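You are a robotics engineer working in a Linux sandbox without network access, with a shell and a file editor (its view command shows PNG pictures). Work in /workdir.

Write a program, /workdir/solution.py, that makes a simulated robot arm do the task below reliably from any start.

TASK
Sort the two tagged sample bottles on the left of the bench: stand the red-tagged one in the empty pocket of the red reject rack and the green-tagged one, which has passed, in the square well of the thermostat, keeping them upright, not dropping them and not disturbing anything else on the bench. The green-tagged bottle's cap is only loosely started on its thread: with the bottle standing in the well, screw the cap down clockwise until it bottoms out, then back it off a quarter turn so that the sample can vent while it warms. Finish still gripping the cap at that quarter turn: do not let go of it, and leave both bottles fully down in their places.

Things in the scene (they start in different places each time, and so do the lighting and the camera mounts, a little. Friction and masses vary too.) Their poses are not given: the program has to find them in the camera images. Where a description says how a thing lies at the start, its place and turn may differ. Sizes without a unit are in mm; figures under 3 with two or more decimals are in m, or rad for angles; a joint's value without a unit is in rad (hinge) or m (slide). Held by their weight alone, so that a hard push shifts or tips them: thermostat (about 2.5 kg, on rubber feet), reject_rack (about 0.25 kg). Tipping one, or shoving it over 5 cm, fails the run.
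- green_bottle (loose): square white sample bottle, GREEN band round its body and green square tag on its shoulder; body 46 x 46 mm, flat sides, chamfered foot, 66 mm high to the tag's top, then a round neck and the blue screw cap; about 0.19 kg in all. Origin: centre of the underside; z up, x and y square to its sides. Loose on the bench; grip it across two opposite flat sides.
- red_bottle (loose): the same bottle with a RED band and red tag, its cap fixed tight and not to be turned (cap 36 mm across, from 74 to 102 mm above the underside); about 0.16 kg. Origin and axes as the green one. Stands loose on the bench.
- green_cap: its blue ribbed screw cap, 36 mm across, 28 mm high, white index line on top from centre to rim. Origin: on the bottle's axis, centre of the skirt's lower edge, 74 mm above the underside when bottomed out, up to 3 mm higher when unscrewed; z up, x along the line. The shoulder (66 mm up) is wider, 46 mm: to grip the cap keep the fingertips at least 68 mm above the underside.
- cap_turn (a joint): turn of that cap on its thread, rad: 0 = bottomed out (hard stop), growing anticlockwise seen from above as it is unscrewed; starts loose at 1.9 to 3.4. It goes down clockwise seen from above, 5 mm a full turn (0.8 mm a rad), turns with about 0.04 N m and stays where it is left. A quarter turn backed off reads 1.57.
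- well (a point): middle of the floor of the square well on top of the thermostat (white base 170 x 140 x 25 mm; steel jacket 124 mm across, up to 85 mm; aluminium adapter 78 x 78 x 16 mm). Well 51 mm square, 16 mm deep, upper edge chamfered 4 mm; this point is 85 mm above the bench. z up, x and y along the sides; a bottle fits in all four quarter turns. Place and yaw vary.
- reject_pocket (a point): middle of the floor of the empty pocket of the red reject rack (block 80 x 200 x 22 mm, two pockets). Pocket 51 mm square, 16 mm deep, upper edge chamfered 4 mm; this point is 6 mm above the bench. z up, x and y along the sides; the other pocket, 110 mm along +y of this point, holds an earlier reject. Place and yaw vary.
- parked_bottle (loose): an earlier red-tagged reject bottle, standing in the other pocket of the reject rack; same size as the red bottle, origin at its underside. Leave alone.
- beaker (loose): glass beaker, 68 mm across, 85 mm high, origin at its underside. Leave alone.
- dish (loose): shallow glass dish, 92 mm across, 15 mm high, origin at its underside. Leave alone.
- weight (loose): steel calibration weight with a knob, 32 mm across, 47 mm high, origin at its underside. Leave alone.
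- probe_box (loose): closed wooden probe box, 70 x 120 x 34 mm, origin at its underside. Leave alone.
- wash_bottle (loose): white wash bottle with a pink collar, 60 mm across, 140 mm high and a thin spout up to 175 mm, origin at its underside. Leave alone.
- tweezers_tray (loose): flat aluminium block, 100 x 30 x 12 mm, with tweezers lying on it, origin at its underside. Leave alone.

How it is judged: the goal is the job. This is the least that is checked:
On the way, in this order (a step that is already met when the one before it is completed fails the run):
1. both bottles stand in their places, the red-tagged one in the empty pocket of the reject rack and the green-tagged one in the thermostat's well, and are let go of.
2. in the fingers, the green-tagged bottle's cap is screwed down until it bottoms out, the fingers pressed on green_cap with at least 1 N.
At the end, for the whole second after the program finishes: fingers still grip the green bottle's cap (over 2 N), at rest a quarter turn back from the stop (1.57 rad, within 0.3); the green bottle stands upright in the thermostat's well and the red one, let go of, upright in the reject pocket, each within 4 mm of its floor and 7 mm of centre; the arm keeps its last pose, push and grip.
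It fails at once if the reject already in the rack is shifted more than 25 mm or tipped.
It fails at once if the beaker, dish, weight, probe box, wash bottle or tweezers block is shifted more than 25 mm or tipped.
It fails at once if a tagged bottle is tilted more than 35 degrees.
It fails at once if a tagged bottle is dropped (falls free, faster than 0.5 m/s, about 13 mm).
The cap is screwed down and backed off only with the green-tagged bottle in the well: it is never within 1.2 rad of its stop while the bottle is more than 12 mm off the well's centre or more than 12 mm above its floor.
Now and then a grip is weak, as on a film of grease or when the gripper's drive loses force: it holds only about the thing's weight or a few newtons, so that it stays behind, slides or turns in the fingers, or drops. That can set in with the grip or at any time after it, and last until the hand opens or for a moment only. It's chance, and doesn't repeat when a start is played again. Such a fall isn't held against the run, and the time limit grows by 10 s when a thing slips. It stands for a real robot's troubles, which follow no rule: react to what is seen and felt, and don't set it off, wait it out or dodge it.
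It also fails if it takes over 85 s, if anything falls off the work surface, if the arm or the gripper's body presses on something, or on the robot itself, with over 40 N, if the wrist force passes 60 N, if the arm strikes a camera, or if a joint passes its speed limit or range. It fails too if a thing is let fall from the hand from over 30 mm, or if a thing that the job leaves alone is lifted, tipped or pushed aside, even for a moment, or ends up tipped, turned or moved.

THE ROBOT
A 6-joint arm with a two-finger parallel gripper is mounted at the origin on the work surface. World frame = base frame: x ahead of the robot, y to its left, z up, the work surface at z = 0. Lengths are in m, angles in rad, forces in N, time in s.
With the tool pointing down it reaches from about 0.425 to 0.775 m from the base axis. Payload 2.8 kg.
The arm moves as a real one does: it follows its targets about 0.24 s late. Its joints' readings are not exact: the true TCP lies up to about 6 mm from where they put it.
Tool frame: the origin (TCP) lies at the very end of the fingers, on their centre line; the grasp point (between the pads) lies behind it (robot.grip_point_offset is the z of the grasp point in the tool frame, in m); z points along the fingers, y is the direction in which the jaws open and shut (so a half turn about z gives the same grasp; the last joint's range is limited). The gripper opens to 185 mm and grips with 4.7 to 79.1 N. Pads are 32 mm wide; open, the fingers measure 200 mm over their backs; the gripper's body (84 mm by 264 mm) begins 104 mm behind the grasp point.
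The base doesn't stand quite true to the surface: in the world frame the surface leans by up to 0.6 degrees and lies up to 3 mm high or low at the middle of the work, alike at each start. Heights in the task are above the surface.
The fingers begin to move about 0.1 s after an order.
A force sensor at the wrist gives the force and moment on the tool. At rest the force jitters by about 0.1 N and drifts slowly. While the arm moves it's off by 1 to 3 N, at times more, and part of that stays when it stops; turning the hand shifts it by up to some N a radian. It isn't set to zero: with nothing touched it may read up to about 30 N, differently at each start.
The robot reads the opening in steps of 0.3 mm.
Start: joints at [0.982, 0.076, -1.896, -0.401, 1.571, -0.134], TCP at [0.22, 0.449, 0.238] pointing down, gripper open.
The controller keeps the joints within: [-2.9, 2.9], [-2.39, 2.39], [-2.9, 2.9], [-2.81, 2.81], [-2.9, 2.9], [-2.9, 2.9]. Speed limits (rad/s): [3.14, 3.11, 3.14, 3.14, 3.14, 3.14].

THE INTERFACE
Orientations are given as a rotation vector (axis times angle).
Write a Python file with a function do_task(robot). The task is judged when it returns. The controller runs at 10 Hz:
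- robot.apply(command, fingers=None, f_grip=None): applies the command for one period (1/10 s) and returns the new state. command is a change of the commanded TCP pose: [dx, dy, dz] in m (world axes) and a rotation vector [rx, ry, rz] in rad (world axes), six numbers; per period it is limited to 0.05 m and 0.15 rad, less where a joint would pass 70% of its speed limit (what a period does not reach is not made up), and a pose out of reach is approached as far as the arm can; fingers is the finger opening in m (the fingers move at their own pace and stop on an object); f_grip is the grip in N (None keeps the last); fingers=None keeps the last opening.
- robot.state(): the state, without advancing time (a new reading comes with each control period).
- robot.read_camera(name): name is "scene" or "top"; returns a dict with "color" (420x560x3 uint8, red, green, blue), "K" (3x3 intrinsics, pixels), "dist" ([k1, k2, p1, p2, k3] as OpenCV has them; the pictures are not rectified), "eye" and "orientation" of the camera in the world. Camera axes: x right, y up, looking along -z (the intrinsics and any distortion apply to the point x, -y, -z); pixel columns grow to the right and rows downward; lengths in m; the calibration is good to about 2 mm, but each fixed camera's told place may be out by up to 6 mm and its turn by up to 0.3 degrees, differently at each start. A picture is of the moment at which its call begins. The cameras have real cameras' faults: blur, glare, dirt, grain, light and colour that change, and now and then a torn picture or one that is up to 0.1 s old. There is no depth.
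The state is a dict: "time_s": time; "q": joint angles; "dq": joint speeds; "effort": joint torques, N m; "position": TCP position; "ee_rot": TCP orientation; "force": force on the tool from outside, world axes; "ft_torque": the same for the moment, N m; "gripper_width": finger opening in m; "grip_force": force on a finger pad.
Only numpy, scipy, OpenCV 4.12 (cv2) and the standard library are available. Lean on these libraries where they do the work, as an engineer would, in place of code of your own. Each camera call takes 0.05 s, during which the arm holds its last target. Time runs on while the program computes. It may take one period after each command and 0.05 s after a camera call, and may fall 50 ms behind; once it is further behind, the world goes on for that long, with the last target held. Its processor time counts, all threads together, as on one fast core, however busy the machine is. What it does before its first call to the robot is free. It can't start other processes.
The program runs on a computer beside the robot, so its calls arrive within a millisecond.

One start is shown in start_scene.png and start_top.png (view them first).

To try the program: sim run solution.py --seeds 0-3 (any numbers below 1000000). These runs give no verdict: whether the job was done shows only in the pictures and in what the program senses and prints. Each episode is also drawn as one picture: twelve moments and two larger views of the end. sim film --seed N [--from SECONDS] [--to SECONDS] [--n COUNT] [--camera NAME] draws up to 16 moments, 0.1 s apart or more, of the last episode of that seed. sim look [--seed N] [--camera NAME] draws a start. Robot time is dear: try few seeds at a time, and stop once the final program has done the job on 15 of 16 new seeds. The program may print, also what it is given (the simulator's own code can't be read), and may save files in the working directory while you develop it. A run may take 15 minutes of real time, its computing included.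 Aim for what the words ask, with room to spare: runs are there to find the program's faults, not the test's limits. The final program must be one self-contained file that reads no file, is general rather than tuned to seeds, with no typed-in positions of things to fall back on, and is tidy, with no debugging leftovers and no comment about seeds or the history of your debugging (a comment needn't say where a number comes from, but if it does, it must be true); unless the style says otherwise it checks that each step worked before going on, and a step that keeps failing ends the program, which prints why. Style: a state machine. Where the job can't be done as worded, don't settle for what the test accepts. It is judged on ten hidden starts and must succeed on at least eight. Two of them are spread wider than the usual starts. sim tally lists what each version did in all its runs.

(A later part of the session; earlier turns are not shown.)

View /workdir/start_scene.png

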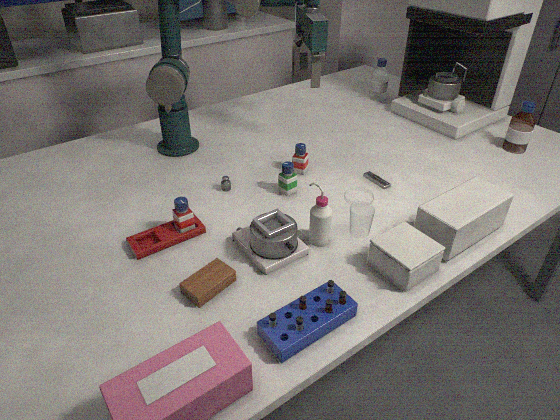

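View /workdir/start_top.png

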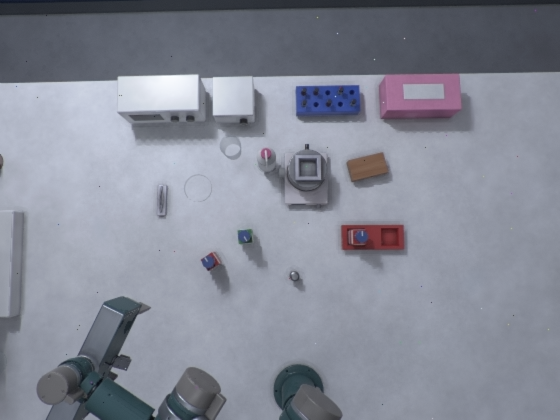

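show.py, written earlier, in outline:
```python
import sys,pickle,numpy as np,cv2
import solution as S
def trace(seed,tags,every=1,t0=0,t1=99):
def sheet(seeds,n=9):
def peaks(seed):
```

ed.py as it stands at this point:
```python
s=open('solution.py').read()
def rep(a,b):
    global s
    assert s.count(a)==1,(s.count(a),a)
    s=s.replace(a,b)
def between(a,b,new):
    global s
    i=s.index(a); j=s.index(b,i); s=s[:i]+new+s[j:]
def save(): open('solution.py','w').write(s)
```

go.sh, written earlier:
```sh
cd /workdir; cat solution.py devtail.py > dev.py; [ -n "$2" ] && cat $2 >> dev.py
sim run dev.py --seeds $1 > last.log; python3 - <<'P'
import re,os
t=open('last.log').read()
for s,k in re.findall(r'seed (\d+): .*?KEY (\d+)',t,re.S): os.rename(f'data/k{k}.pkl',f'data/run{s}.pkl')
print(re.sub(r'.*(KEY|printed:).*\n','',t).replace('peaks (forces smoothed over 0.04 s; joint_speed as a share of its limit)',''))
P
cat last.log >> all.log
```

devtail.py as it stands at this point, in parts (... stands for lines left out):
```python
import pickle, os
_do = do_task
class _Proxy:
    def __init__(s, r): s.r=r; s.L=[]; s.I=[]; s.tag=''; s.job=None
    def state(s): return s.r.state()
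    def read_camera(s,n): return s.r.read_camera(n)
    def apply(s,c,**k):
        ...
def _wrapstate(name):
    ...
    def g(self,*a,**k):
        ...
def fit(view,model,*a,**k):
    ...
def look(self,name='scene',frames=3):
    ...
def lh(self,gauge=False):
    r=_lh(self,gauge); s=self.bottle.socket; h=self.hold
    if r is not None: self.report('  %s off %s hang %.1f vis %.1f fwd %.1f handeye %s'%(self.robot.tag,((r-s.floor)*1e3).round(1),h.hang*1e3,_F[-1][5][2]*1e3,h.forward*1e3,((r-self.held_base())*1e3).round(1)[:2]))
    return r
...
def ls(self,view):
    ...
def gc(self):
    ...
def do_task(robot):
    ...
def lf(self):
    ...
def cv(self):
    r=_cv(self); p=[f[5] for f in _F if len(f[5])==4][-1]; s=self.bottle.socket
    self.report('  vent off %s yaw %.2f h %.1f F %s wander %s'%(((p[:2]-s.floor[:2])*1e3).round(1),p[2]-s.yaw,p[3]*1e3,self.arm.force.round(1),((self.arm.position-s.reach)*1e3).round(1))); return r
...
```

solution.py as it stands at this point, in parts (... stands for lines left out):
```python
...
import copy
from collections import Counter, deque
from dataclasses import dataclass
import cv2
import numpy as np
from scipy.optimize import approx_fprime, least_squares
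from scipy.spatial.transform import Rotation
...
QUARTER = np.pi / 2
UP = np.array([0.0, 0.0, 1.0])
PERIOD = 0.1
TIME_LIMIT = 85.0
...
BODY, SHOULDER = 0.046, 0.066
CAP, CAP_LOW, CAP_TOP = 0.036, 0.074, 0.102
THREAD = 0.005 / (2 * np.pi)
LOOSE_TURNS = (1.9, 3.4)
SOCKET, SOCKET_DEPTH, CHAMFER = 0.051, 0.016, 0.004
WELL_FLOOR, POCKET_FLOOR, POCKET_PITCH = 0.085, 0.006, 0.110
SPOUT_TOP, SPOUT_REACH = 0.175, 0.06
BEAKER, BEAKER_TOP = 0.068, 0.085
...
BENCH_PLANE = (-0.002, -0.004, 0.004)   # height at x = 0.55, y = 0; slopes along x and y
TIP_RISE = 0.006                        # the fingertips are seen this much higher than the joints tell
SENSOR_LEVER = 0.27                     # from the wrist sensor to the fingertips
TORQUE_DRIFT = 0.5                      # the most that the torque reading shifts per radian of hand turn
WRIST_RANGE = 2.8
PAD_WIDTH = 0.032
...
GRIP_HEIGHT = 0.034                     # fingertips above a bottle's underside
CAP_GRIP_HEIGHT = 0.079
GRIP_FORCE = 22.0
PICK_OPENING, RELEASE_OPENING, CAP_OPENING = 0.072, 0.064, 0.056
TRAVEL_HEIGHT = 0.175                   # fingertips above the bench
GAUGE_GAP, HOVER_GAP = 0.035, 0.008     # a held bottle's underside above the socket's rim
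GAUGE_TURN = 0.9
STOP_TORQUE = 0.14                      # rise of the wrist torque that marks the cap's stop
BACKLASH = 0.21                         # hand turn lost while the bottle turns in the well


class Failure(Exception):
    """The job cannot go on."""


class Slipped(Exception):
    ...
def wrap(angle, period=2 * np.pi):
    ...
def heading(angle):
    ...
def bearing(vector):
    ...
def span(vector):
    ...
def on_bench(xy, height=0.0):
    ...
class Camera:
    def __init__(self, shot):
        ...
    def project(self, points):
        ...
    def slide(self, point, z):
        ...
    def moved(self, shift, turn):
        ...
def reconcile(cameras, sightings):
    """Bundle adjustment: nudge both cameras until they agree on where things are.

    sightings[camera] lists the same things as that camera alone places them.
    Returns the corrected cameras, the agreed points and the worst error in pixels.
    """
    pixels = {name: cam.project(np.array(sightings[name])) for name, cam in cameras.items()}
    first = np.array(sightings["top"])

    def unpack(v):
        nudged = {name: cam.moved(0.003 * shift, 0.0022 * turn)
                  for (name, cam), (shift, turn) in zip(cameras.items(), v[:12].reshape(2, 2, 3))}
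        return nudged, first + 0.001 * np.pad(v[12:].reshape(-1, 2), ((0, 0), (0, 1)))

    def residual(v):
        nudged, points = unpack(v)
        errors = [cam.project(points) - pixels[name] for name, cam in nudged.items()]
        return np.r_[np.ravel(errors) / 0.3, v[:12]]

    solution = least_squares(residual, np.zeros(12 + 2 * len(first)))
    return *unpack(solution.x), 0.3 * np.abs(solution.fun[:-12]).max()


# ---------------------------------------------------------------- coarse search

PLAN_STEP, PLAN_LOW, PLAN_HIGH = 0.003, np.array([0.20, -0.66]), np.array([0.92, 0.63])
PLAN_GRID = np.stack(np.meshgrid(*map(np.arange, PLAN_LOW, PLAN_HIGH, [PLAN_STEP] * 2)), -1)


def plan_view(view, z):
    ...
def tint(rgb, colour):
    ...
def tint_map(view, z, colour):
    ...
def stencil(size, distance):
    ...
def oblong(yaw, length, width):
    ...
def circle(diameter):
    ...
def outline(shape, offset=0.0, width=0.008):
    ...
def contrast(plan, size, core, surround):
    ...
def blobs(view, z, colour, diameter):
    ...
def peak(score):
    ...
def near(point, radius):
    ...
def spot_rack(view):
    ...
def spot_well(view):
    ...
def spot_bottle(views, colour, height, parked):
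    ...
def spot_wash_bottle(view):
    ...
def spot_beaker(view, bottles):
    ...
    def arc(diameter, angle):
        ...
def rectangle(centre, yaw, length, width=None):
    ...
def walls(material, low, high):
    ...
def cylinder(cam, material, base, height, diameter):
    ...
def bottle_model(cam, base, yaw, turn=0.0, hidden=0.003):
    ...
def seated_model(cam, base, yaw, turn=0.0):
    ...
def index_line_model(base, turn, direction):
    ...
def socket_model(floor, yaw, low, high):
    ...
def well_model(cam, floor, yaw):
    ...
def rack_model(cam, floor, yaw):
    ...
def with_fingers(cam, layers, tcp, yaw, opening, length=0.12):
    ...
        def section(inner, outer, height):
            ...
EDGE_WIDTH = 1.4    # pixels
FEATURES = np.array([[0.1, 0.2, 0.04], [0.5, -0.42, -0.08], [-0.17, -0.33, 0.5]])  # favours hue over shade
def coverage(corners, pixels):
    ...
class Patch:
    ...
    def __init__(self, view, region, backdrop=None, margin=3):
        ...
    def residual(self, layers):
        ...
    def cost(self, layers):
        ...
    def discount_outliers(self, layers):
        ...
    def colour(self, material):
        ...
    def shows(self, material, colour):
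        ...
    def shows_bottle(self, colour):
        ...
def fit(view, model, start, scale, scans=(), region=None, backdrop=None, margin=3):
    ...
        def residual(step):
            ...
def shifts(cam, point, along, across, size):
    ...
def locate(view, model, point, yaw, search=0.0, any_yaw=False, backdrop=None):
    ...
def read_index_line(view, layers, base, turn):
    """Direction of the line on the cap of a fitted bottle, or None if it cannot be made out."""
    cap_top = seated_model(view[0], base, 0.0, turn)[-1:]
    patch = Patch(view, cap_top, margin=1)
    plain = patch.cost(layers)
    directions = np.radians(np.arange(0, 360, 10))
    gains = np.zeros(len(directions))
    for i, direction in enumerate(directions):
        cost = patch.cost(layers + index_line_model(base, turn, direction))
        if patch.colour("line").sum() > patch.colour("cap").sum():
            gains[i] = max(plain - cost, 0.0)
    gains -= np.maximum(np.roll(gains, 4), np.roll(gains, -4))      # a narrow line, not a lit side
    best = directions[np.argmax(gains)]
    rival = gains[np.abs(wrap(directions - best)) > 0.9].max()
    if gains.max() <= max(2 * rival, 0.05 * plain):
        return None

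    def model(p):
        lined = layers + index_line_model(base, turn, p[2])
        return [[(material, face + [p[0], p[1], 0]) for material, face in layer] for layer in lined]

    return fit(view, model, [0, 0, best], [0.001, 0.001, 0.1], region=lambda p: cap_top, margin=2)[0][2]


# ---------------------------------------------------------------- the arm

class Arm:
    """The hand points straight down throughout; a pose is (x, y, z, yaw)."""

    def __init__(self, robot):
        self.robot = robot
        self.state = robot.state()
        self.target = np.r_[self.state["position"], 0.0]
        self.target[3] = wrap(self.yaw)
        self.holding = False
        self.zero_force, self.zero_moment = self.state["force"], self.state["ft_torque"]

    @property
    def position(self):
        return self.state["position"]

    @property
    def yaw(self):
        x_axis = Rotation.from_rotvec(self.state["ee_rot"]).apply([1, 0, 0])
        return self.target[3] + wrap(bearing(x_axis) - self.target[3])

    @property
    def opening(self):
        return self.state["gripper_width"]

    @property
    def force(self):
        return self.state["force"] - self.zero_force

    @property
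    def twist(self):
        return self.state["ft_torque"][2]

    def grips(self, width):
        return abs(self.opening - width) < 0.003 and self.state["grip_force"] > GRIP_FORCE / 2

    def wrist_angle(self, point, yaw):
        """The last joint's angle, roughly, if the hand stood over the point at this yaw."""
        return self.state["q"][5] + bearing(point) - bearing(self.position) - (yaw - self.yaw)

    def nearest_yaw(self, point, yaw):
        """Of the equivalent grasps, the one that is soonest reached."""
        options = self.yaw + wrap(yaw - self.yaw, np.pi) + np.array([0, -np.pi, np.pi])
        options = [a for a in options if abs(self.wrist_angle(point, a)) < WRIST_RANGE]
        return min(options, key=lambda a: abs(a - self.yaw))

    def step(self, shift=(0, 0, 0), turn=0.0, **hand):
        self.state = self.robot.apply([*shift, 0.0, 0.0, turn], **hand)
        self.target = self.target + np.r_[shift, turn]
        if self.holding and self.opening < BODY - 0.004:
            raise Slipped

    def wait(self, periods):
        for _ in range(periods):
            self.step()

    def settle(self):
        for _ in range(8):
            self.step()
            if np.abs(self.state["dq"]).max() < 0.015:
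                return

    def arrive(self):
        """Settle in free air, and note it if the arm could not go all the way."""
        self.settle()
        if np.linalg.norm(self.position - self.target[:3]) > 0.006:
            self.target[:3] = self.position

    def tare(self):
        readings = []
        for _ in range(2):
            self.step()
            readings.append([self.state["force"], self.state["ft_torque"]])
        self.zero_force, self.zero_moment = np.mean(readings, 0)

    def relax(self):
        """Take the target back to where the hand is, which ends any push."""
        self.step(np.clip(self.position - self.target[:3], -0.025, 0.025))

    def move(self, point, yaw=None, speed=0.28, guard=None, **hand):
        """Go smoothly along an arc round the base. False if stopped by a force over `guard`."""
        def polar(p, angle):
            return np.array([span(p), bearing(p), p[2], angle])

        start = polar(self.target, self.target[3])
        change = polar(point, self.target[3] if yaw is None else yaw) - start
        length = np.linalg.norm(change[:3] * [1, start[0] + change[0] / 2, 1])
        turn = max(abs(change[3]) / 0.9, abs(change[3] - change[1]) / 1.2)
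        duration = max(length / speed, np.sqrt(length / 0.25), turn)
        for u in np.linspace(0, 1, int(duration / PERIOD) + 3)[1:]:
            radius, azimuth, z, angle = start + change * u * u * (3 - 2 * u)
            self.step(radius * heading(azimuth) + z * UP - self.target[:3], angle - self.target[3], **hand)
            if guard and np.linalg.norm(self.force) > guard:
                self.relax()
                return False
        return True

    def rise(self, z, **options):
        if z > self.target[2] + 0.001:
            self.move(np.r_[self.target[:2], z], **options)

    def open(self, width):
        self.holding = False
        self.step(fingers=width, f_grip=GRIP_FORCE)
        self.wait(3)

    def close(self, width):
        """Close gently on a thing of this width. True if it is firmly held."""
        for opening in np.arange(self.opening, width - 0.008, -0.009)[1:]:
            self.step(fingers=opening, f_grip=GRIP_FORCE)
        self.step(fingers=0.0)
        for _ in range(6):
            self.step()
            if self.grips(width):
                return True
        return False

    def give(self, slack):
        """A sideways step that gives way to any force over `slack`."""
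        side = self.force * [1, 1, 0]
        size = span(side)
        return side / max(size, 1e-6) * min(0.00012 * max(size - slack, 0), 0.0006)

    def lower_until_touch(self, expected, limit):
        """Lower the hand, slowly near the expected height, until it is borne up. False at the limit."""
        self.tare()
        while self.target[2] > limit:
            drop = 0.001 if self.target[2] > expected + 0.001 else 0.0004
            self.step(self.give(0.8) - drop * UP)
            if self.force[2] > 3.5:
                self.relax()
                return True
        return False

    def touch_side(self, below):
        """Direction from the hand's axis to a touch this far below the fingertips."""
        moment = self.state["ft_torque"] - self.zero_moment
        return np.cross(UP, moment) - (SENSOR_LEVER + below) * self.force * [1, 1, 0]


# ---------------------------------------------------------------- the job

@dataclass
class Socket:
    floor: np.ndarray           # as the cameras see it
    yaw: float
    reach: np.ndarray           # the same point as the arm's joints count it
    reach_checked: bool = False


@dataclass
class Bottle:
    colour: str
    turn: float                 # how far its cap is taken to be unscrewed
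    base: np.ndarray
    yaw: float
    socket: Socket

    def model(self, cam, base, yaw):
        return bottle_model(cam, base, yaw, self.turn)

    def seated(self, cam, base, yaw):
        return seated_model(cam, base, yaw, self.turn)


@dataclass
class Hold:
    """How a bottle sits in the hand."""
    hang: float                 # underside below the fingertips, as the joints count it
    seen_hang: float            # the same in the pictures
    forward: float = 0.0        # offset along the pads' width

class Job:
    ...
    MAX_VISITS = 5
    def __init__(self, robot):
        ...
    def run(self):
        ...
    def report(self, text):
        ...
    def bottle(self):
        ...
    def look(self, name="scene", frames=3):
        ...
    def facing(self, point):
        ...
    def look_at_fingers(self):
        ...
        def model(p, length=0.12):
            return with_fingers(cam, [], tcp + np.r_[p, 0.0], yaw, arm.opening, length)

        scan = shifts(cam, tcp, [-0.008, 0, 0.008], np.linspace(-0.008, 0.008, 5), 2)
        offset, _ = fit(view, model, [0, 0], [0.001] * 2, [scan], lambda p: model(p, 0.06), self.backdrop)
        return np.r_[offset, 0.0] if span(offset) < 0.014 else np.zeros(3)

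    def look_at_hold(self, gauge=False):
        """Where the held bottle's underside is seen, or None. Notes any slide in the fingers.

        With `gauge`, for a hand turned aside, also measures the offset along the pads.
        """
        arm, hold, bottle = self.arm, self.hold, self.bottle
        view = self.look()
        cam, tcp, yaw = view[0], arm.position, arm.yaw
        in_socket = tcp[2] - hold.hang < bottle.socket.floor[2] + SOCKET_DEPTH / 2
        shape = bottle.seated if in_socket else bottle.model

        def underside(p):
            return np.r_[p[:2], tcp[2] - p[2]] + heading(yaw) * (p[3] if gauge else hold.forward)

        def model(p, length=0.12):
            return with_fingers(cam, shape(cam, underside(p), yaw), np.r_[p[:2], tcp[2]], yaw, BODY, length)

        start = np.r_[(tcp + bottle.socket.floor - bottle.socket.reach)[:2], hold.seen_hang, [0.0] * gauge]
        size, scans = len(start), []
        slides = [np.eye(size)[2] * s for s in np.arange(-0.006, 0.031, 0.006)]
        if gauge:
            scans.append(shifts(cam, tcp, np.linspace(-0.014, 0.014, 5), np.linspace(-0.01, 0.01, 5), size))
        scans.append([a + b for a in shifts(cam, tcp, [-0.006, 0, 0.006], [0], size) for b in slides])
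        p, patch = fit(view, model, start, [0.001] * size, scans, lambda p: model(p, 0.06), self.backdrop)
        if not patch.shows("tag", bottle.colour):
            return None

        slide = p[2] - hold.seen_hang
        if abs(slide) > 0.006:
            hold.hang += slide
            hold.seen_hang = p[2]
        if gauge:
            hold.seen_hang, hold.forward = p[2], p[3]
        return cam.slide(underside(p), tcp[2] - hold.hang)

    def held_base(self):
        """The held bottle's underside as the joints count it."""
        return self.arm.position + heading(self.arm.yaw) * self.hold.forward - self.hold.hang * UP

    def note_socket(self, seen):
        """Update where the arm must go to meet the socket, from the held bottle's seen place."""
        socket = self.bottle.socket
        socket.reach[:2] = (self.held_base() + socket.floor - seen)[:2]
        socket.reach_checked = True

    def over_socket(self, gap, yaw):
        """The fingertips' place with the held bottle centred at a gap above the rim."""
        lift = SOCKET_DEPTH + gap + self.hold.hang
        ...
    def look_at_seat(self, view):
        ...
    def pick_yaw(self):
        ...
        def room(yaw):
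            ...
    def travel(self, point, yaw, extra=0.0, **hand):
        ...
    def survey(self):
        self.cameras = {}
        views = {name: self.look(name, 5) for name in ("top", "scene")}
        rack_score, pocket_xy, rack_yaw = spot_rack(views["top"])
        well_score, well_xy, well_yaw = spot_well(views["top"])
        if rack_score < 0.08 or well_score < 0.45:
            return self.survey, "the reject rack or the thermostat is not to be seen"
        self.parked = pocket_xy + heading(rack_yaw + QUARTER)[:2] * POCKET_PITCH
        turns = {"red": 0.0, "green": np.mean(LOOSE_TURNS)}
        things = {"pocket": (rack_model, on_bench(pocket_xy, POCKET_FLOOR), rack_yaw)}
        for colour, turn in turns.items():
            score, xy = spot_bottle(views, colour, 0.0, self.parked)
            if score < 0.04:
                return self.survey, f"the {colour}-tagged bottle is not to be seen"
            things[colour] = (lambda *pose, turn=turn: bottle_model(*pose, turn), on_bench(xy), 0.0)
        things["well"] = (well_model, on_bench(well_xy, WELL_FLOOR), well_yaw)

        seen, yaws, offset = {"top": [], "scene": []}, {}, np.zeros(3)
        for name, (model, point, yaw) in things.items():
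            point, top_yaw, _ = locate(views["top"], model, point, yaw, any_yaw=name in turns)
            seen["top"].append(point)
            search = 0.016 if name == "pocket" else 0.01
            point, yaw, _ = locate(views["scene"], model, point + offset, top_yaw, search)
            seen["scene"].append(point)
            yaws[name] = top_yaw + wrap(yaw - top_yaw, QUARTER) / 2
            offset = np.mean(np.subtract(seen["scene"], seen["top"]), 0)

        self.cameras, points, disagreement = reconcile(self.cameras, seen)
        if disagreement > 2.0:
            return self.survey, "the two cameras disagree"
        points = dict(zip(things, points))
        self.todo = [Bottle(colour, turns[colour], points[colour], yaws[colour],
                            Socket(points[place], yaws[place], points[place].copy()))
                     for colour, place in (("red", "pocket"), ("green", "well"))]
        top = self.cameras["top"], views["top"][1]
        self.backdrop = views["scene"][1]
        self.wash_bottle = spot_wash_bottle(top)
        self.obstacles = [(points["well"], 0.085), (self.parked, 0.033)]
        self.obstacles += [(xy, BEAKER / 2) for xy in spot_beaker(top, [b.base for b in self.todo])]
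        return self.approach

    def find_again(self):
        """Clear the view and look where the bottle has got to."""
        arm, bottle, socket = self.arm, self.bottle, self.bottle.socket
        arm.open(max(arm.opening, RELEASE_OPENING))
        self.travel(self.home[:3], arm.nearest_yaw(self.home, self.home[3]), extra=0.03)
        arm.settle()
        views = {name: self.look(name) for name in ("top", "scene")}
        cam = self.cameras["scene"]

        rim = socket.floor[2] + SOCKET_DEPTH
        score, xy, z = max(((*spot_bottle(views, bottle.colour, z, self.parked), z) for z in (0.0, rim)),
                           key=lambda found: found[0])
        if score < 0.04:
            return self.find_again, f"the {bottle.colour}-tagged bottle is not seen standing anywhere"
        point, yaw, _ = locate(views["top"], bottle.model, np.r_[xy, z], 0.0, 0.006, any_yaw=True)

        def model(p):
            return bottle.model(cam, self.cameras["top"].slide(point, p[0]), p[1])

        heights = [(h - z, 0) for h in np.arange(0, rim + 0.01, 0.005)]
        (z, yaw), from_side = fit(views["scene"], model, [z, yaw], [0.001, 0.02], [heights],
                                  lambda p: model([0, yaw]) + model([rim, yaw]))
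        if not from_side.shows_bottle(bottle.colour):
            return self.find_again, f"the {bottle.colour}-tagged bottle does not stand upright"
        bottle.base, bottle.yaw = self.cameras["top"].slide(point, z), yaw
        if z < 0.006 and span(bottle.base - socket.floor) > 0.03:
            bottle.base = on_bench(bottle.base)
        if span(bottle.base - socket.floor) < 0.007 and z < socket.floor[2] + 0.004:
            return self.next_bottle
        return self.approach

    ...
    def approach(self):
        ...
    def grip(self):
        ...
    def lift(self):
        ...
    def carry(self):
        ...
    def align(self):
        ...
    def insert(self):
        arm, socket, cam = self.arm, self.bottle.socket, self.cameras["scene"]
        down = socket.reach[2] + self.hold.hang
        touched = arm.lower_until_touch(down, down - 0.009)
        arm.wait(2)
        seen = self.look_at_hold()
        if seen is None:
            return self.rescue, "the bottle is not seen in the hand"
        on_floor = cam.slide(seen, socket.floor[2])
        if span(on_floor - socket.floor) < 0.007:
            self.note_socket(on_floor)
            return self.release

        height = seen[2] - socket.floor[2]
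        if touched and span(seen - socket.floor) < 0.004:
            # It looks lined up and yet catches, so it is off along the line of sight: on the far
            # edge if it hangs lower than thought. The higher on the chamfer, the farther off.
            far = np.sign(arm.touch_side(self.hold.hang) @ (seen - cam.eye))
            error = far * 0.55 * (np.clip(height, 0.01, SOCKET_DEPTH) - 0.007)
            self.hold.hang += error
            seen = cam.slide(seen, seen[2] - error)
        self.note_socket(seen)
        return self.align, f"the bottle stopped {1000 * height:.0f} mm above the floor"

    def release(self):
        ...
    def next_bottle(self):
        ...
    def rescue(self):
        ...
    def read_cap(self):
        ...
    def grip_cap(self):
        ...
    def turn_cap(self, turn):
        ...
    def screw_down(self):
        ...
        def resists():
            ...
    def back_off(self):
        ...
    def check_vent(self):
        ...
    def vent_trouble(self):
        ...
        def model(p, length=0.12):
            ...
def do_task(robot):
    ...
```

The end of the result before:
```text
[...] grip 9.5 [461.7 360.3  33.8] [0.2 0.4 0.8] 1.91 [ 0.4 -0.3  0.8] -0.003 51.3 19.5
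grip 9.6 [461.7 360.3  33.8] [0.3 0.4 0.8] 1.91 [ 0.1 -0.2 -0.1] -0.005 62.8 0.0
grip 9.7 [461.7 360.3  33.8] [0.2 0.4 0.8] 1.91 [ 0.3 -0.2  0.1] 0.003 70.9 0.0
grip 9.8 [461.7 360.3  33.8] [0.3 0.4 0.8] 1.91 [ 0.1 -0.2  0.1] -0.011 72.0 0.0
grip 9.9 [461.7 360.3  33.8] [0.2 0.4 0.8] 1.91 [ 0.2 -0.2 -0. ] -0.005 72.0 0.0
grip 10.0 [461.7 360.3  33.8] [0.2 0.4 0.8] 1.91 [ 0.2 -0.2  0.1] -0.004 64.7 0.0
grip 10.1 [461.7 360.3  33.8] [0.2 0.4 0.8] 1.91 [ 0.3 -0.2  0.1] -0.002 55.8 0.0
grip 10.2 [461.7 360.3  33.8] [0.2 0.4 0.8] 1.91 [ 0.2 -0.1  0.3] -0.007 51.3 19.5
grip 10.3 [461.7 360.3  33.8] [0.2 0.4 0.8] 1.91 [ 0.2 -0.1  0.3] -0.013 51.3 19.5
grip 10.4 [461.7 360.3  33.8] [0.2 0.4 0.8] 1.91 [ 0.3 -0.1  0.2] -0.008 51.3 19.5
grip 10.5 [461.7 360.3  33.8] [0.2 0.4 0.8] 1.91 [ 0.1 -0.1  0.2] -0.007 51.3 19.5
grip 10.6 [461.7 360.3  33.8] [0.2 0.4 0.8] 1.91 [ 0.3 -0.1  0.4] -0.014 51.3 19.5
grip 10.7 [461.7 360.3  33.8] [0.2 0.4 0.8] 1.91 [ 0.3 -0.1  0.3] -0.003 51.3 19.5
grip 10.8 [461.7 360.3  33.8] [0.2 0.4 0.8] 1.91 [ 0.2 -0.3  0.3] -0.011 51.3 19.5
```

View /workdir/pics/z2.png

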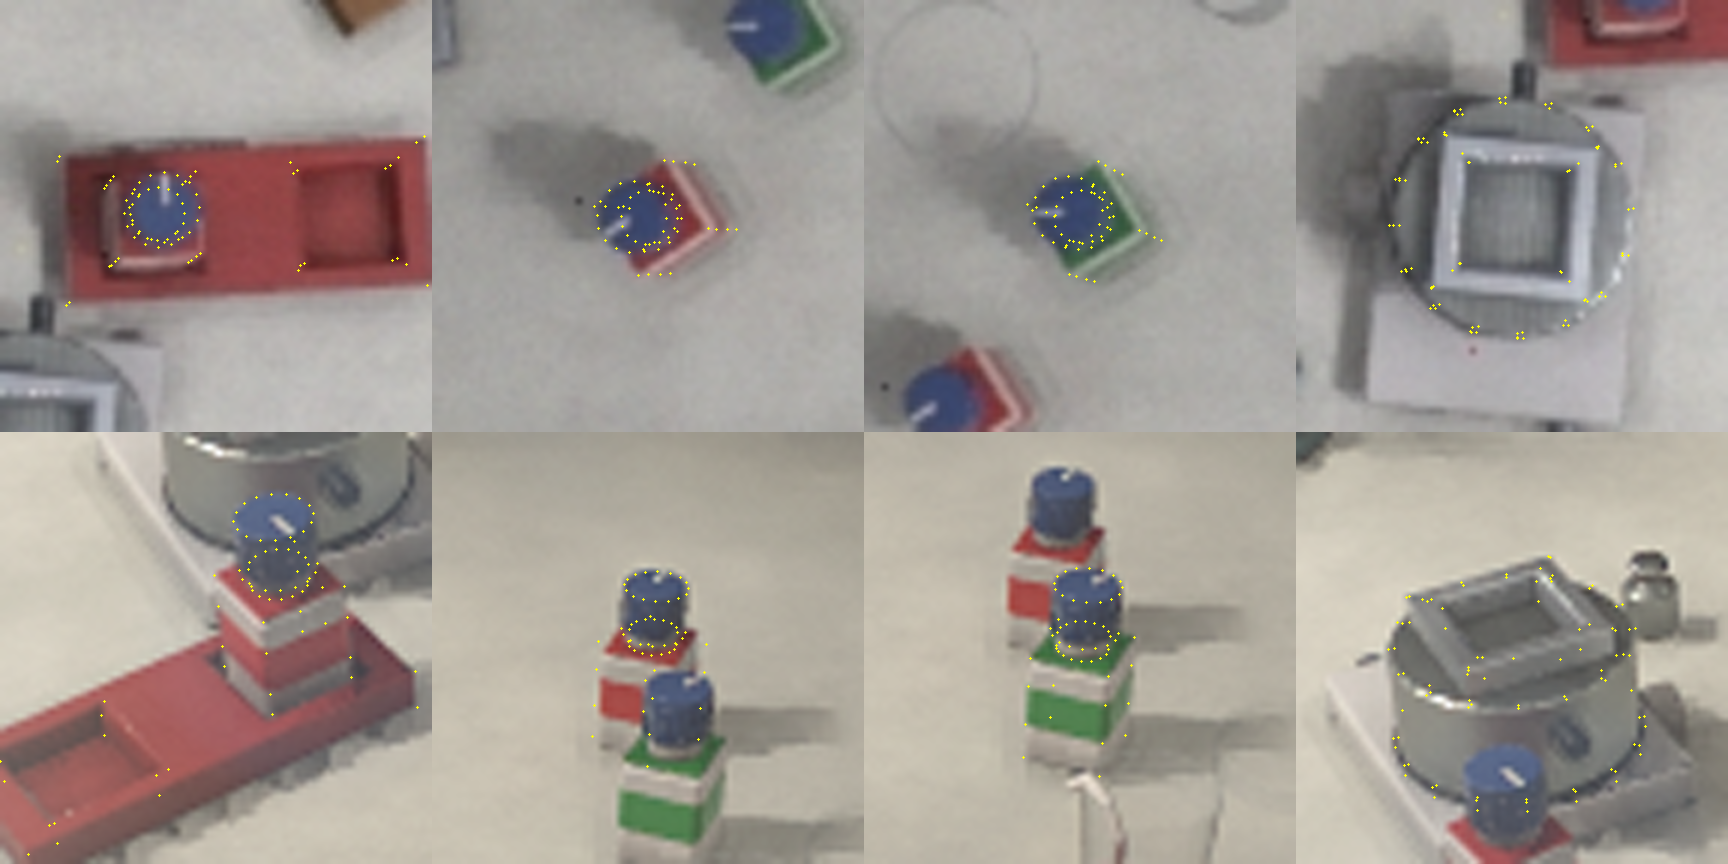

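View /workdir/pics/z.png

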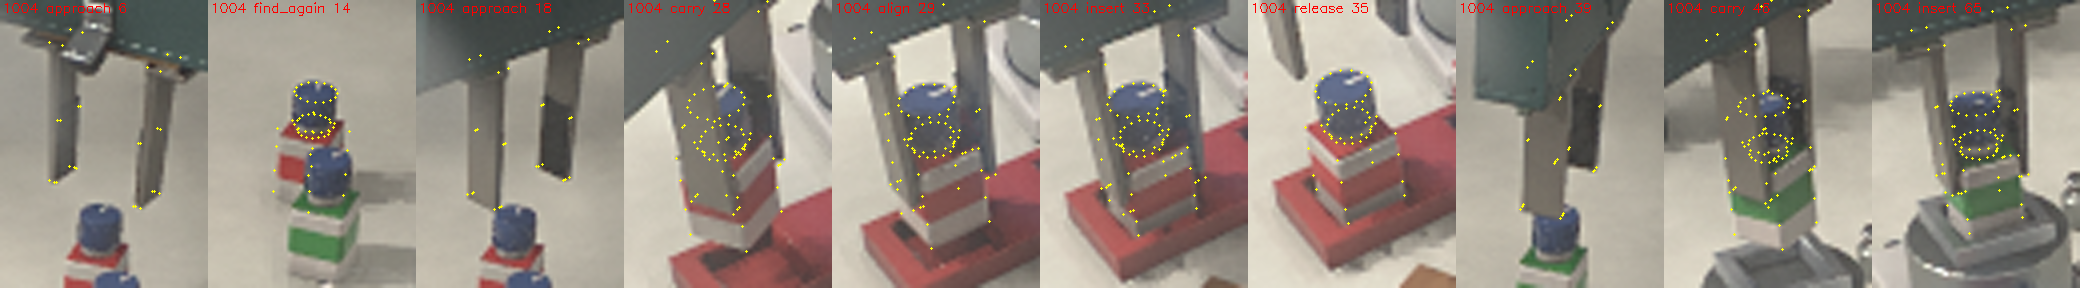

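```bash
cd /workdir; python3 - <<'E'
from show import *
trace(1004,['grip','lift'],1,40,44.5);trace(1004,['insert'],1,55.3,57.5);trace(1004,['insert'],1,48.5,49.5);trace(1004,['insert'],1,52.2,53)
L,I,F=pickle.load(open('data/run1004.pkl','rb'));row=[]
for tag,t,i,cd,layers,p,sc in F:
    if t<45: continue
    cam=S.Camera.__new__(S.Camera);cam.__dict__=cd;im=I[i][2]
    u,v=np.round(cam.project(np.array([.445,-.03,.135]))).astype(int);k=8
    o=cv2.resize(np.ascontiguousarray(im[v-40:v+30,u-22:u+22,::-1]),None,fx=k,fy=k,interpolation=cv2.INTER_CUBIC)
    for l in layers:
        for m,f in l:
            if m in('tag','white') and len(f)==4:
                for q in (cam.project(f)-[u-22,v-40]+.5)*k-.5: cv2.circle(o,np.round(q).astype(int),2,(0,255,255),-1)
    row.append(o)
cv2.imwrite('pics/z.png',np.vstack([np.hstack(row[:5]),np.hstack(row[5:10])]))
E
```

View /workdir/pics/z.png

```text
grip 41.4 [558.4 293.1  33.1] [0.4 0.5 1.3] 0.52 [-0.3  0.1  0.2] 0.005 72.0 0.0
grip 41.5 [558.4 293.1  33.1] [0.4 0.4 1.1] 0.52 [-0.2  0.1  0.2] 0.005 72.0 0.0
grip 41.6 [558.4 293.1  33.1] [0.3 0.4 1. ] 0.52 [-0.2  0.3  0.1] 0.007 72.0 0.0
grip 41.7 [558.4 293.1  33.1] [0.3 0.4 0.9] 0.52 [-0.2  0.1  0.3] 0.018 64.7 0.0
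grip 41.8 [558.4 293.1  33.1] [0.3 0.4 0.9] 0.52 [-0.2  0.2  0.2] 0.010 55.8 0.0
grip 41.9 [558.4 293.1  33.1] [0.3 0.5 0.8] 0.52 [-0.5  0.8  0.4] 0.002 46.9 0.3
grip 42.0 [558.4 293.1  33.1] [0.3 0.5 0.8] 0.52 [ 0.  -0.1  0.4] 0.013 46.0 22.0
lift 42.1 [558.4 293.1  35. ] [ 0.3  0.5 -1. ] 0.52 [-0.4  0.2  0.6] -0.001 46.0 22.0
lift 42.2 [558.4 293.1  39.1] [ 0.3  0.5 -5.1] 0.52 [-0.4  0.3  0.3] 0.011 46.0 22.0
lift 42.3 [558.4 293.1  43.2] [ 0.   0.3 -9.3] 0.52 [ 0.   0.1 -0.1] 0.008 46.0 22.0
lift 42.4 [558.4 293.1  45.1] [-1.5 -0.2 -9.7] 0.52 [-0.4  0.3 -2.3] 0.008 46.0 22.0
lift 42.5 [558.4 293.1  45.1] [-1.9 -0.4 -6. ] 0.52 [-0.5 -0.2 -1.8] 0.006 46.0 22.0
lift 42.6 [558.4 293.1  45.1] [-1.7 -0.3 -2.9] 0.52 [-0.  -0.1 -1.5] -0.002 46.0 22.0
lift 42.7 [558.4 293.1  45.1] [-0.8  0.  -0.9] 0.52 [-0.5  0.1 -1.9] -0.005 46.0 22.0
lift 42.8 [558.4 293.1  45.1] [-0.4  0.2 -0.2] 0.52 [-0.5  0.2 -1.6] -0.001 46.0 22.0
lift 42.9 [558.4 293.1  45.1] [-0.2  0.3  0.1] 0.52 [-0.4  0.1 -1.8] -0.008 46.0 22.0
insert 55.3 [436.4 -23.4 136.1] [0.3 0.6 3.2] -0.11 [ 0.  -0.1 -0.2] 0.003 46.0 22.0
insert 55.4 [436.4 -23.4 135.1] [0.3 0.6 3.1] -0.11 [-0.  -0.1  0.3] 0.005 46.0 22.0
insert 55.5 [436.4 -23.4 134.1] [0.3 0.6 3.1] -0.11 [ 0.1 -0.4  0.5] -0.002 46.0 22.0
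insert 55.6 [436.4 -23.4 133.1] [0.3 0.6 3.1] -0.11 [ 0.  -0.3  0.4] 0.004 46.0 22.0
insert 55.7 [436.4 -23.4 132.1] [0.3 0.6 3.1] -0.11 [ 0.  -0.3  0.3] 0.012 46.0 22.0
insert 55.8 [436.4 -23.4 131.1] [0.3 0.6 3.1] -0.11 [-0.  -0.2  0.2] -0.002 46.0 22.0
insert 55.9 [436.4 -23.4 130.1] [0.3 0.6 3.1] -0.11 [ 0.1 -0.4  0.4] 0.009 46.0 22.0
insert 56.0 [436.4 -23.4 129.1] [0.3 0.6 3.1] -0.11 [ 0.2 -0.5  0.7] 0.003 46.0 22.0
insert 56.1 [436.4 -23.4 128.1] [0.3 0.5 3.1] -0.11 [ 0.  -0.7  1. ] -0.003 46.0 22.0
insert 56.2 [436.4 -23.4 127.1] [0.3 0.5 3.2] -0.11 [ 0.1 -0.9  0.4] -0.004 46.0 22.0
insert 56.3 [436.4 -23.4 126.1] [0.3 0.5 3.2] -0.11 [-0.1 -0.8  0.5] -0.009 46.0 22.0
insert 56.4 [436.4 -23.4 125.1] [0.3 0.5 3.1] -0.11 [ 0.2 -0.5  0.3] -0.001 46.0 22.0
insert 56.5 [436.4 -23.4 124.1] [0.3 0.5 3.1] -0.11 [ 0.3 -0.6  0.3] 0.000 46.0 22.0
insert 56.6 [436.4 -23.4 123.1] [0.3 0.5 3.1] -0.11 [ 0.3 -1.3  0.5] -0.003 46.0 22.0
insert 56.7 [436.4 -23.5 122.1] [0.3 0.6 3.1] -0.11 [ 0.3 -0.9  0.8] -0.003 46.0 22.0
insert 56.8 [436.4 -23.5 121.1] [1.1 0.4 3.9] -0.11 [-2.2  0.3  9.7] 0.015 46.0 22.0
insert 56.9 [437.5 -23.  125. ] [ 0.8 -0.2 -0.1] -0.11 [-3.  -0.2 14. ] 0.021 46.0 22.0
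insert 57.0 [437.5 -23.  125. ] [ 0.9 -0.2 -0.2] -0.11 [-2.5 -0.6 15.4] 0.020 46.0 22.0
insert 57.1 [437.5 -23.  125. ] [ 0.9 -0.2 -0.2] -0.11 [-1.1 -0.9 17.9] 0.010 46.0 22.0
insert 48.5 [434.5 -22.3 137.1] [0.4 1.1 2.7] -0.11 [ 0.1 -0.2  0.2] -0.004 46.0 22.0
insert 48.6 [434.5 -22.3 136.1] [0.4 1.1 3. ] -0.11 [ 0.4  0.2 -0. ] -0.004 46.0 22.0
insert 48.7 [434.5 -22.3 135.1] [0.3 1.1 3.1] -0.11 [ 0.1  0.  -0.3] 0.006 46.0 22.0
insert 48.8 [434.5 -22.3 134.1] [0.4 1.1 3.2] -0.11 [ 0.3 -0.4  0.7] -0.009 46.0 22.0
insert 48.9 [434.5 -22.3 133.1] [0.8 0.9 3.6] -0.11 [ 0.6 -0.8  2.8] 0.019 46.0 22.0
insert 49.0 [434.5 -22.3 132.1] [1.2 0.6 4. ] -0.11 [ 1.3 -1.6  5.2] 0.016 46.0 22.0
insert 49.1 [435.7 -21.7 136.1] [ 0.3 -0.4 -0.7] -0.11 [ 1.9 -2.8  4.5] 0.024 46.0 22.0
insert 49.2 [435.7 -21.7 136.1] [ 0.2 -0.6 -1. ] -0.11 [ 6.7 -4.2  1. ] -0.020 46.0 22.0
insert 49.3 [435.7 -21.7 136.1] [ 0.1 -0.6 -1.1] -0.11 [ 8.7 -4.8  2.7] -0.023 46.0 22.0
insert 52.3 [442.  -26.3 136.1] [0.3 0.5 3.1] -0.11 [-0.1 -0.   0.4] -0.016 46.0 22.0
insert 52.4 [442.  -26.3 135.1] [0.3 0.5 3.1] -0.11 [-0.1 -0.   0.2] -0.005 46.0 22.0
insert 52.5 [442.  -26.3 134.1] [0.3 0.5 3.1] -0.11 [-0.7 -0.1  0.8] 0.009 46.0 22.0
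insert 52.6 [442.  -26.3 133.1] [0.2 0.5 3.2] -0.11 [-8.5  1.1 10.2] 0.000 46.0 22.0
insert 52.7 [442.2 -25.8 136.3] [ 0.1 -0.  -0.6] -0.11 [-15.4   1.8  19.6] -0.019 46.0 22.0
insert 52.8 [442.2 -25.8 136.3] [ 0.  -0.  -0.7] -0.11 [-16.2   2.   19.9] -0.005 46.0 22.0
insert 52.9 [442.2 -25.8 136.3] [ 0.  -0.  -0.7] -0.11 [-16.1   1.8  19.7] -0.001 46.0 22.0
```

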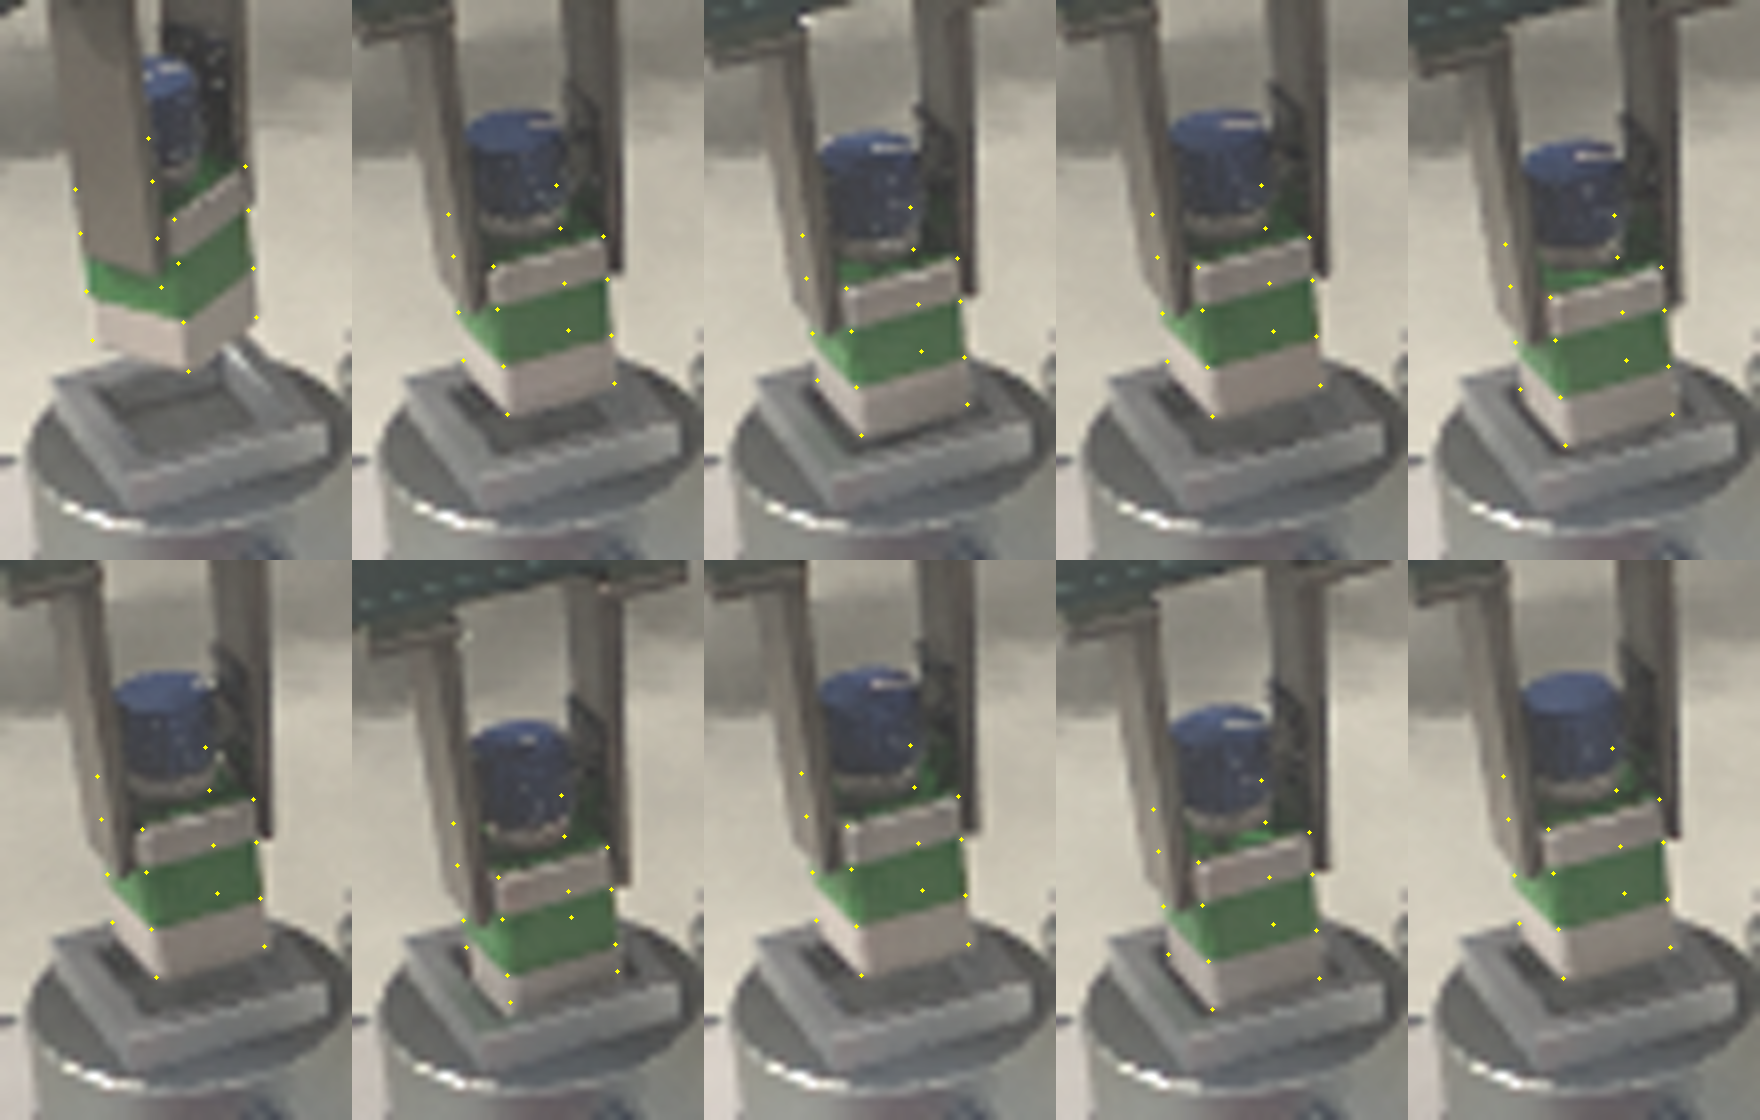

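```bash
cd /workdir; export OMP_NUM_THREADS=1; python3 - <<'E'
from show import *
UP=S.UP
for s in (1004,1000,1001,1002,1003,1005,1006,1007,21,22,23,26,20,24,25,27):
    L,I,F=pickle.load(open(f'data/run{s}.pkl','rb'));bd=I[1][2].astype('f4');o=[]
    for tag,t,i,cd,layers,p,sc in F:
        if tag!='carry': continue
        cam=S.Camera.__new__(S.Camera);cam.__dict__=cd;v=(cam,I[i][2].astype('f4'))
        st=[x for x in L if x[2]['time_s']==t][0];tcp=st[2]['position'];yaw=st[1][3];turn=0 if not o else 2.65
        def m(q,l=.12):
            T=np.r_[q[:2],tcp[2]];R=S.Rotation.from_rotvec(q[4]*S.heading(yaw+S.QUARTER)).as_matrix()
            B=T-q[2]*UP+q[3]*S.heading(yaw);C=B+.05*UP
            lay=[[(k,(f-C)@R.T+C) for k,f in l_] for l_ in S.bottle_model(cam,B,yaw,turn)]
            return S.with_fingers(cam,lay,T,yaw,.046,l)
        q,_=S.fit(v,m,[*p,0],[.001]*4+[.02],region=lambda q:m(q,.06),backdrop=bd)
        o.append('pitch %.3f hang %.1f fwd %.1f (was %.1f %.1f)'%(q[4],q[2]*1e3,q[3]*1e3,p[2]*1e3,p[3]*1e3))
    print(s,*o,sep=' | ')
E
```

```text
1004 | pitch 0.001 hang 41.5 fwd -7.2 (was 41.5 -7.3) | pitch -0.061 hang 45.7 fwd -2.2 (was 44.9 -1.4)
1000 | pitch -0.005 hang 39.8 fwd -0.2 (was 39.6 -0.2) | pitch -0.017 hang 40.0 fwd 0.9 (was 39.6 0.9)
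1001 | pitch 0.004 hang 42.2 fwd -2.6 (was 42.3 -2.7) | pitch 0.000 hang 40.7 fwd -3.6 (was 40.8 -3.6)
1002 | pitch -0.008 hang 39.9 fwd 1.0 (was 39.7 1.0) | pitch -0.005 hang 39.3 fwd -1.1 (was 39.3 -1.1)
1003 | pitch -0.014 hang 40.4 fwd 2.1 (was 40.0 2.2) | pitch -0.018 hang 40.6 fwd 1.0 (was 40.4 1.1)
1005 | pitch -0.010 hang 39.8 fwd 0.7 (was 39.5 0.8) | pitch -0.010 hang 41.1 fwd -0.1 (was 40.4 -0.1)
1006 | pitch -0.016 hang 40.9 fwd 1.5 (was 40.6 1.6) | pitch -0.004 hang 40.3 fwd -4.9 (was 40.1 -4.8)
1007 | pitch 0.004 hang 40.1 fwd 0.9 (was 40.3 0.8) | pitch -0.006 hang 39.4 fwd -2.3 (was 39.3 -2.3)
21 | pitch -0.001 hang 41.7 fwd -3.2 (was 41.7 -3.2) | pitch -0.001 hang 39.6 fwd -3.4 (was 39.6 -3.4)
22 | pitch -0.002 hang 40.5 fwd -2.3 (was 40.4 -2.3) | pitch 0.003 hang 41.9 fwd -5.9 (was 41.9 -6.0)
23 | pitch -0.017 hang 39.9 fwd 0.9 (was 39.6 0.8) | pitch -0.019 hang 39.5 fwd 0.4 (was 39.2 0.3)
26 | pitch -0.001 hang 44.5 fwd -2.1 (was 44.5 -2.1) | pitch 0.005 hang 41.4 fwd -2.1 (was 41.3 -2.1)
20 | pitch -0.000 hang 40.5 fwd -0.7 (was 40.5 -0.7) | pitch -0.024 hang 40.4 fwd 0.1 (was 39.7 0.4)
24 | pitch -0.008 hang 41.2 fwd -2.0 (was 41.1 -2.0) | pitch -0.003 hang 41.2 fwd -3.7 (was 41.1 -3.7)
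25 | pitch -0.018 hang 40.5 fwd 1.8 (was 40.3 1.8) | pitch -0.019 hang 40.7 fwd 1.2 (was 40.4 1.1)
27 | pitch -0.003 hang 40.5 fwd -2.6 (was 40.4 -2.7) | pitch -0.017 hang 41.5 fwd -2.4 (was 41.3 -2.4)
```

```bash
cd /workdir; python3 - <<'E'
from ed import *
between('    def look_at_hold(','    def held_base','''    def look_at_hold(self, gauge=False):
        """Where the held bottle's underside is seen, or None. Notes any slide in the fingers.

        With `gauge`, for a hand turned aside, also measures its offset and lean along the pads.
        """
        arm, hold, bottle = self.arm, self.hold, self.bottle
        view = self.look()
        cam, tcp, yaw = view[0], arm.position, arm.yaw
        in_socket = tcp[2] - hold.hang < bottle.socket.floor[2] + SOCKET_DEPTH / 2
        shape = bottle.seated if in_socket else bottle.model

        def underside(p):
            return np.r_[p[:2], tcp[2] - p[2]] + heading(yaw) * (p[3] if gauge else hold.forward)

        def model(p, length=0.12):
            base = underside(p)
            lean = Rotation.from_rotvec(heading(yaw + QUARTER) * (p[4] if gauge else hold.lean)).as_matrix()
            held = [[(material, base + (face - base) @ lean.T) for material, face in layer]
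                    for layer in shape(cam, base, yaw)]
            return with_fingers(cam, held, np.r_[p[:2], tcp[2]], yaw, BODY, length)

        size = 5 if gauge else 3
        start = np.r_[(tcp + bottle.socket.floor - bottle.socket.reach)[:2], hold.seen_hang, 0, 0][:size]
        slides = [np.eye(size)[2] * s for s in np.arange(-0.006, 0.031, 0.006)]
        scans = [[a + b for a in shifts(cam, tcp, [-0.006, 0, 0.006], [0], size) for b in slides]]
        if gauge:
            places = shifts(cam, tcp, np.linspace(-0.014, 0.014, 5), np.linspace(-0.01, 0.01, 5), size)
            leans = [(0, 0, 0, -0.05 * a, a) for a in np.linspace(-0.3, 0.3, 5)]
            scans = [places, *scans, leans]
        scale = [0.001, 0.001, 0.001, 0.001, 0.02][:size]
        p, patch = fit(view, model, start, scale, scans, lambda p: model(p, 0.06), self.backdrop)
        if not patch.shows("tag", bottle.colour):
            return None

        slide = p[2] - hold.seen_hang
        if abs(slide) > (0.003 if gauge else 0.006):
            hold.hang += slide
            hold.seen_hang = p[2]
        if gauge:
            hold.seen_hang, hold.forward, hold.lean = p[2:]
        return cam.slide(underside(p), tcp[2] - hold.hang)

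''')
rep("    forward: float = 0.0        # offset along the pads' width\n","    forward: float = 0.0        # the underside's offset along the pads' width\n    lean: float = 0.0           # turn about the axis through both pads\n")
rep('''        if span(on_floor - socket.floor) < 0.007:
            self.note_socket(on_floor)
            return self.release

        height = seen[2] - socket.floor[2]
''','''        height = seen[2] - socket.floor[2]
        if span(on_floor - socket.floor) < 0.007 or (touched and abs(height) < 0.006):
            self.note_socket(on_floor)
            return self.release
''')
rep("BACKLASH = 0.21 ","BACKLASH = 0.25 ")
rep("abs(self.opening - width) < 0.003","abs(self.opening - width) < 0.002")
rep('''            yaws[name] = top_yaw + wrap(yaw - top_yaw, QUARTER) / 2
            offset = np.mean(''','''            difference = wrap(yaw - top_yaw, QUARTER)
            yaws[name] = top_yaw + (difference / 2 if abs(difference) < 0.1 else 0.0)
            offset = np.median(''')
between('''    def residual(v):
        nudged''','# ---------------------------------------------------------------- coarse','''    def errors(v):
        nudged, points = unpack(v)
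        return np.array([nudged[name].project(points) - pixels[name] for name in ("top", "scene")])

    solution, weights = np.zeros(12 + 2 * len(first)), np.ones((2, len(first), 1))
    for _ in range(3):
        solution = least_squares(lambda v: np.r_[np.ravel(errors(v) * weights) / 0.3, v[:12]], solution).x
        misses = np.linalg.norm(errors(solution)[1], axis=1)
        weights[1, :, 0] = 1 / (1 + (misses / 0.8) ** 2)    # from the side, one thing may hide another
    return *unpack(solution), np.median(misses)


''')
rep("the worst error in pixels","the typical error in pixels")
rep("disagreement > 2.0","disagreement > 1.5")
rep('''            return bottle.model(cam, self.cameras["top"].slide(point, p[0]), p[1])

        heights = [(h - z, 0) for h in np.arange(0, rim + 0.01, 0.005)]
        (z, yaw), from_side = fit(views["scene"], model, [z, yaw], [0.001, 0.02], [heights],
                                  lambda p: model([0, yaw]) + model([rim, yaw]))
''','''            return bottle.model(cam, self.cameras["top"].slide(point, p[0]), yaw)

        heights = np.arange(0, rim + 0.01, 0.005) - z
        (z,), from_side = fit(views["scene"], model, [z], [0.001], [heights], lambda p: model([0]) + model([rim]))
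''')
rep("if z < 0.006 and span","if z < 0.012 and span")
save()
E
sed -i 's/ fwd %.1f handeye/ fwd %.1f lean %.2f handeye/; s/h.forward\*1e3,/h.forward*1e3,h.lean,/; s/if len(f\[5\])==4\]/if len(f[5])==4]/' devtail.py
cat >> inj.py <<'E'
E
bash go.sh 1004 2>&1 | grep -v -e drawn;  run(){ (echo "FAULTS=$2; LOW=$3"; cat inj.py) > i.py; bash go.sh $1 i.py 2>&1 | grep -v -e fingers\ \\[ -e drawn -e ' seat '; }
run 1004 "[('carry',2,1,'hide',5)]" "{1:.004}"
```

```text
seed 1004: ran (53.41 s, 2.86 s of it while the program computed)
  : {'wrist_N': 13.25, 'joint_speed': 0.48}
      5.0 s    fingers [ 2.8 -3.2] at [0.46 0.36] yaw 2.14
     13.6 s    carry off [ 8.4 -2.8 53. ] hang 34.8 vis 41.2 fwd 3.4 lean -0.02 handeye [ 4.7 -4.9]
     15.2 s    align off [ 0.1 -0.3 25. ] hang 34.8 vis 41.8 fwd 3.4 lean -0.02 handeye [ 4.6 -5. ]
     18.9 s    insert off [1.  0.1 0.5] hang 34.8 vis 41.8 fwd 3.4 lean -0.02 handeye [ 4.8 -5.3]
     20.8 s    seat [-0.1  0.3] yaw 0.00
     20.8 s  the red-tagged bottle stands in its place
     24.6 s    fingers [ 0.5 -2. ] at [0.56 0.29] yaw 0.52
     31.6 s    carry off [ 3.2 -5.3 52.7] hang 34.8 vis 40.6 fwd -2.5 lean -0.00 handeye [ 5.  -4.9]
     33.4 s    align off [-0.1  0.3 24.9] hang 34.8 vis 41.7 fwd -2.5 lean -0.00 handeye [ 4.6 -4.7]
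     37.3 s    insert off [ 1.4 -0.2  0.1] hang 34.8 vis 41.8 fwd -2.5 lean -0.00 handeye [ 5.  -5.1]
     39.3 s    seat [ 1.3 -0.3] yaw 0.01
     39.3 s  the green-tagged bottle stands in its place
     39.3 s    seat [ 1.3 -0.3] yaw 0.02
     39.3 s    predicted turn 3.40 stopdir None
     48.1 s  the cap has bottomed out after 2.91 rad
     51.6 s  the index line cannot be read; the quarter turn rests on the wrist's angle alone
     52.1 s  done
     52.1 s    vent off [-0.8 -1.6] yaw 0.06 h 85.6 F [-1.9 -1.2  5.4] wander [-0.  -1.3 78.9]
1 run

seed 1004: ran (65.11 s, 2.81 s of it while the program computed)
  : {'wrist_N': 13.09, 'joint_speed': 0.48}
    INJECT carry hide
      9.5 s  carry: the bottle slipped from the grip
     24.8 s    carry off [ 8.4 -2.7 52.6] hang 34.8 vis 41.4 fwd 3.7 lean -0.02 handeye [ 4.7 -4.9]
     26.5 s    align off [ 0.1 -0.2 25. ] hang 34.8 vis 41.6 fwd 3.7 lean -0.02 handeye [ 4.6 -5. ]
     30.2 s    insert off [1.  0.1 0.5] hang 34.8 vis 41.8 fwd 3.7 lean -0.02 handeye [ 4.7 -5.1]
     32.2 s  the red-tagged bottle stands in its place
     43.8 s    carry off [ 4.2 -4.8 48.7] hang 38.4 vis 44.4 fwd -1.3 lean -0.01 handeye [ 4.9 -4.9]
     45.5 s    align off [ 0.3  0.3 24.9] hang 38.4 vis 45.2 fwd -1.3 lean -0.01 handeye [ 4.8 -4.7]
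     49.3 s    insert off [ 1.1 -0.3  0.1] hang 38.4 vis 45.9 fwd -1.3 lean -0.01 handeye [ 5.  -5.2]
     51.3 s  the green-tagged bottle stands in its place
     51.3 s    predicted turn 2.90 stopdir -1.6846800070883998
     59.8 s  the cap has bottomed out after 2.84 rad
     63.3 s  the index line shows the cap 1.52 rad back from its stop
     63.8 s  done
     63.8 s    vent off [-0.6 -1.6] yaw 0.08 h 86.9 F [-0.9 -1.3  5.9] wander [-0.6 -1.4 78.7]
1 run
```

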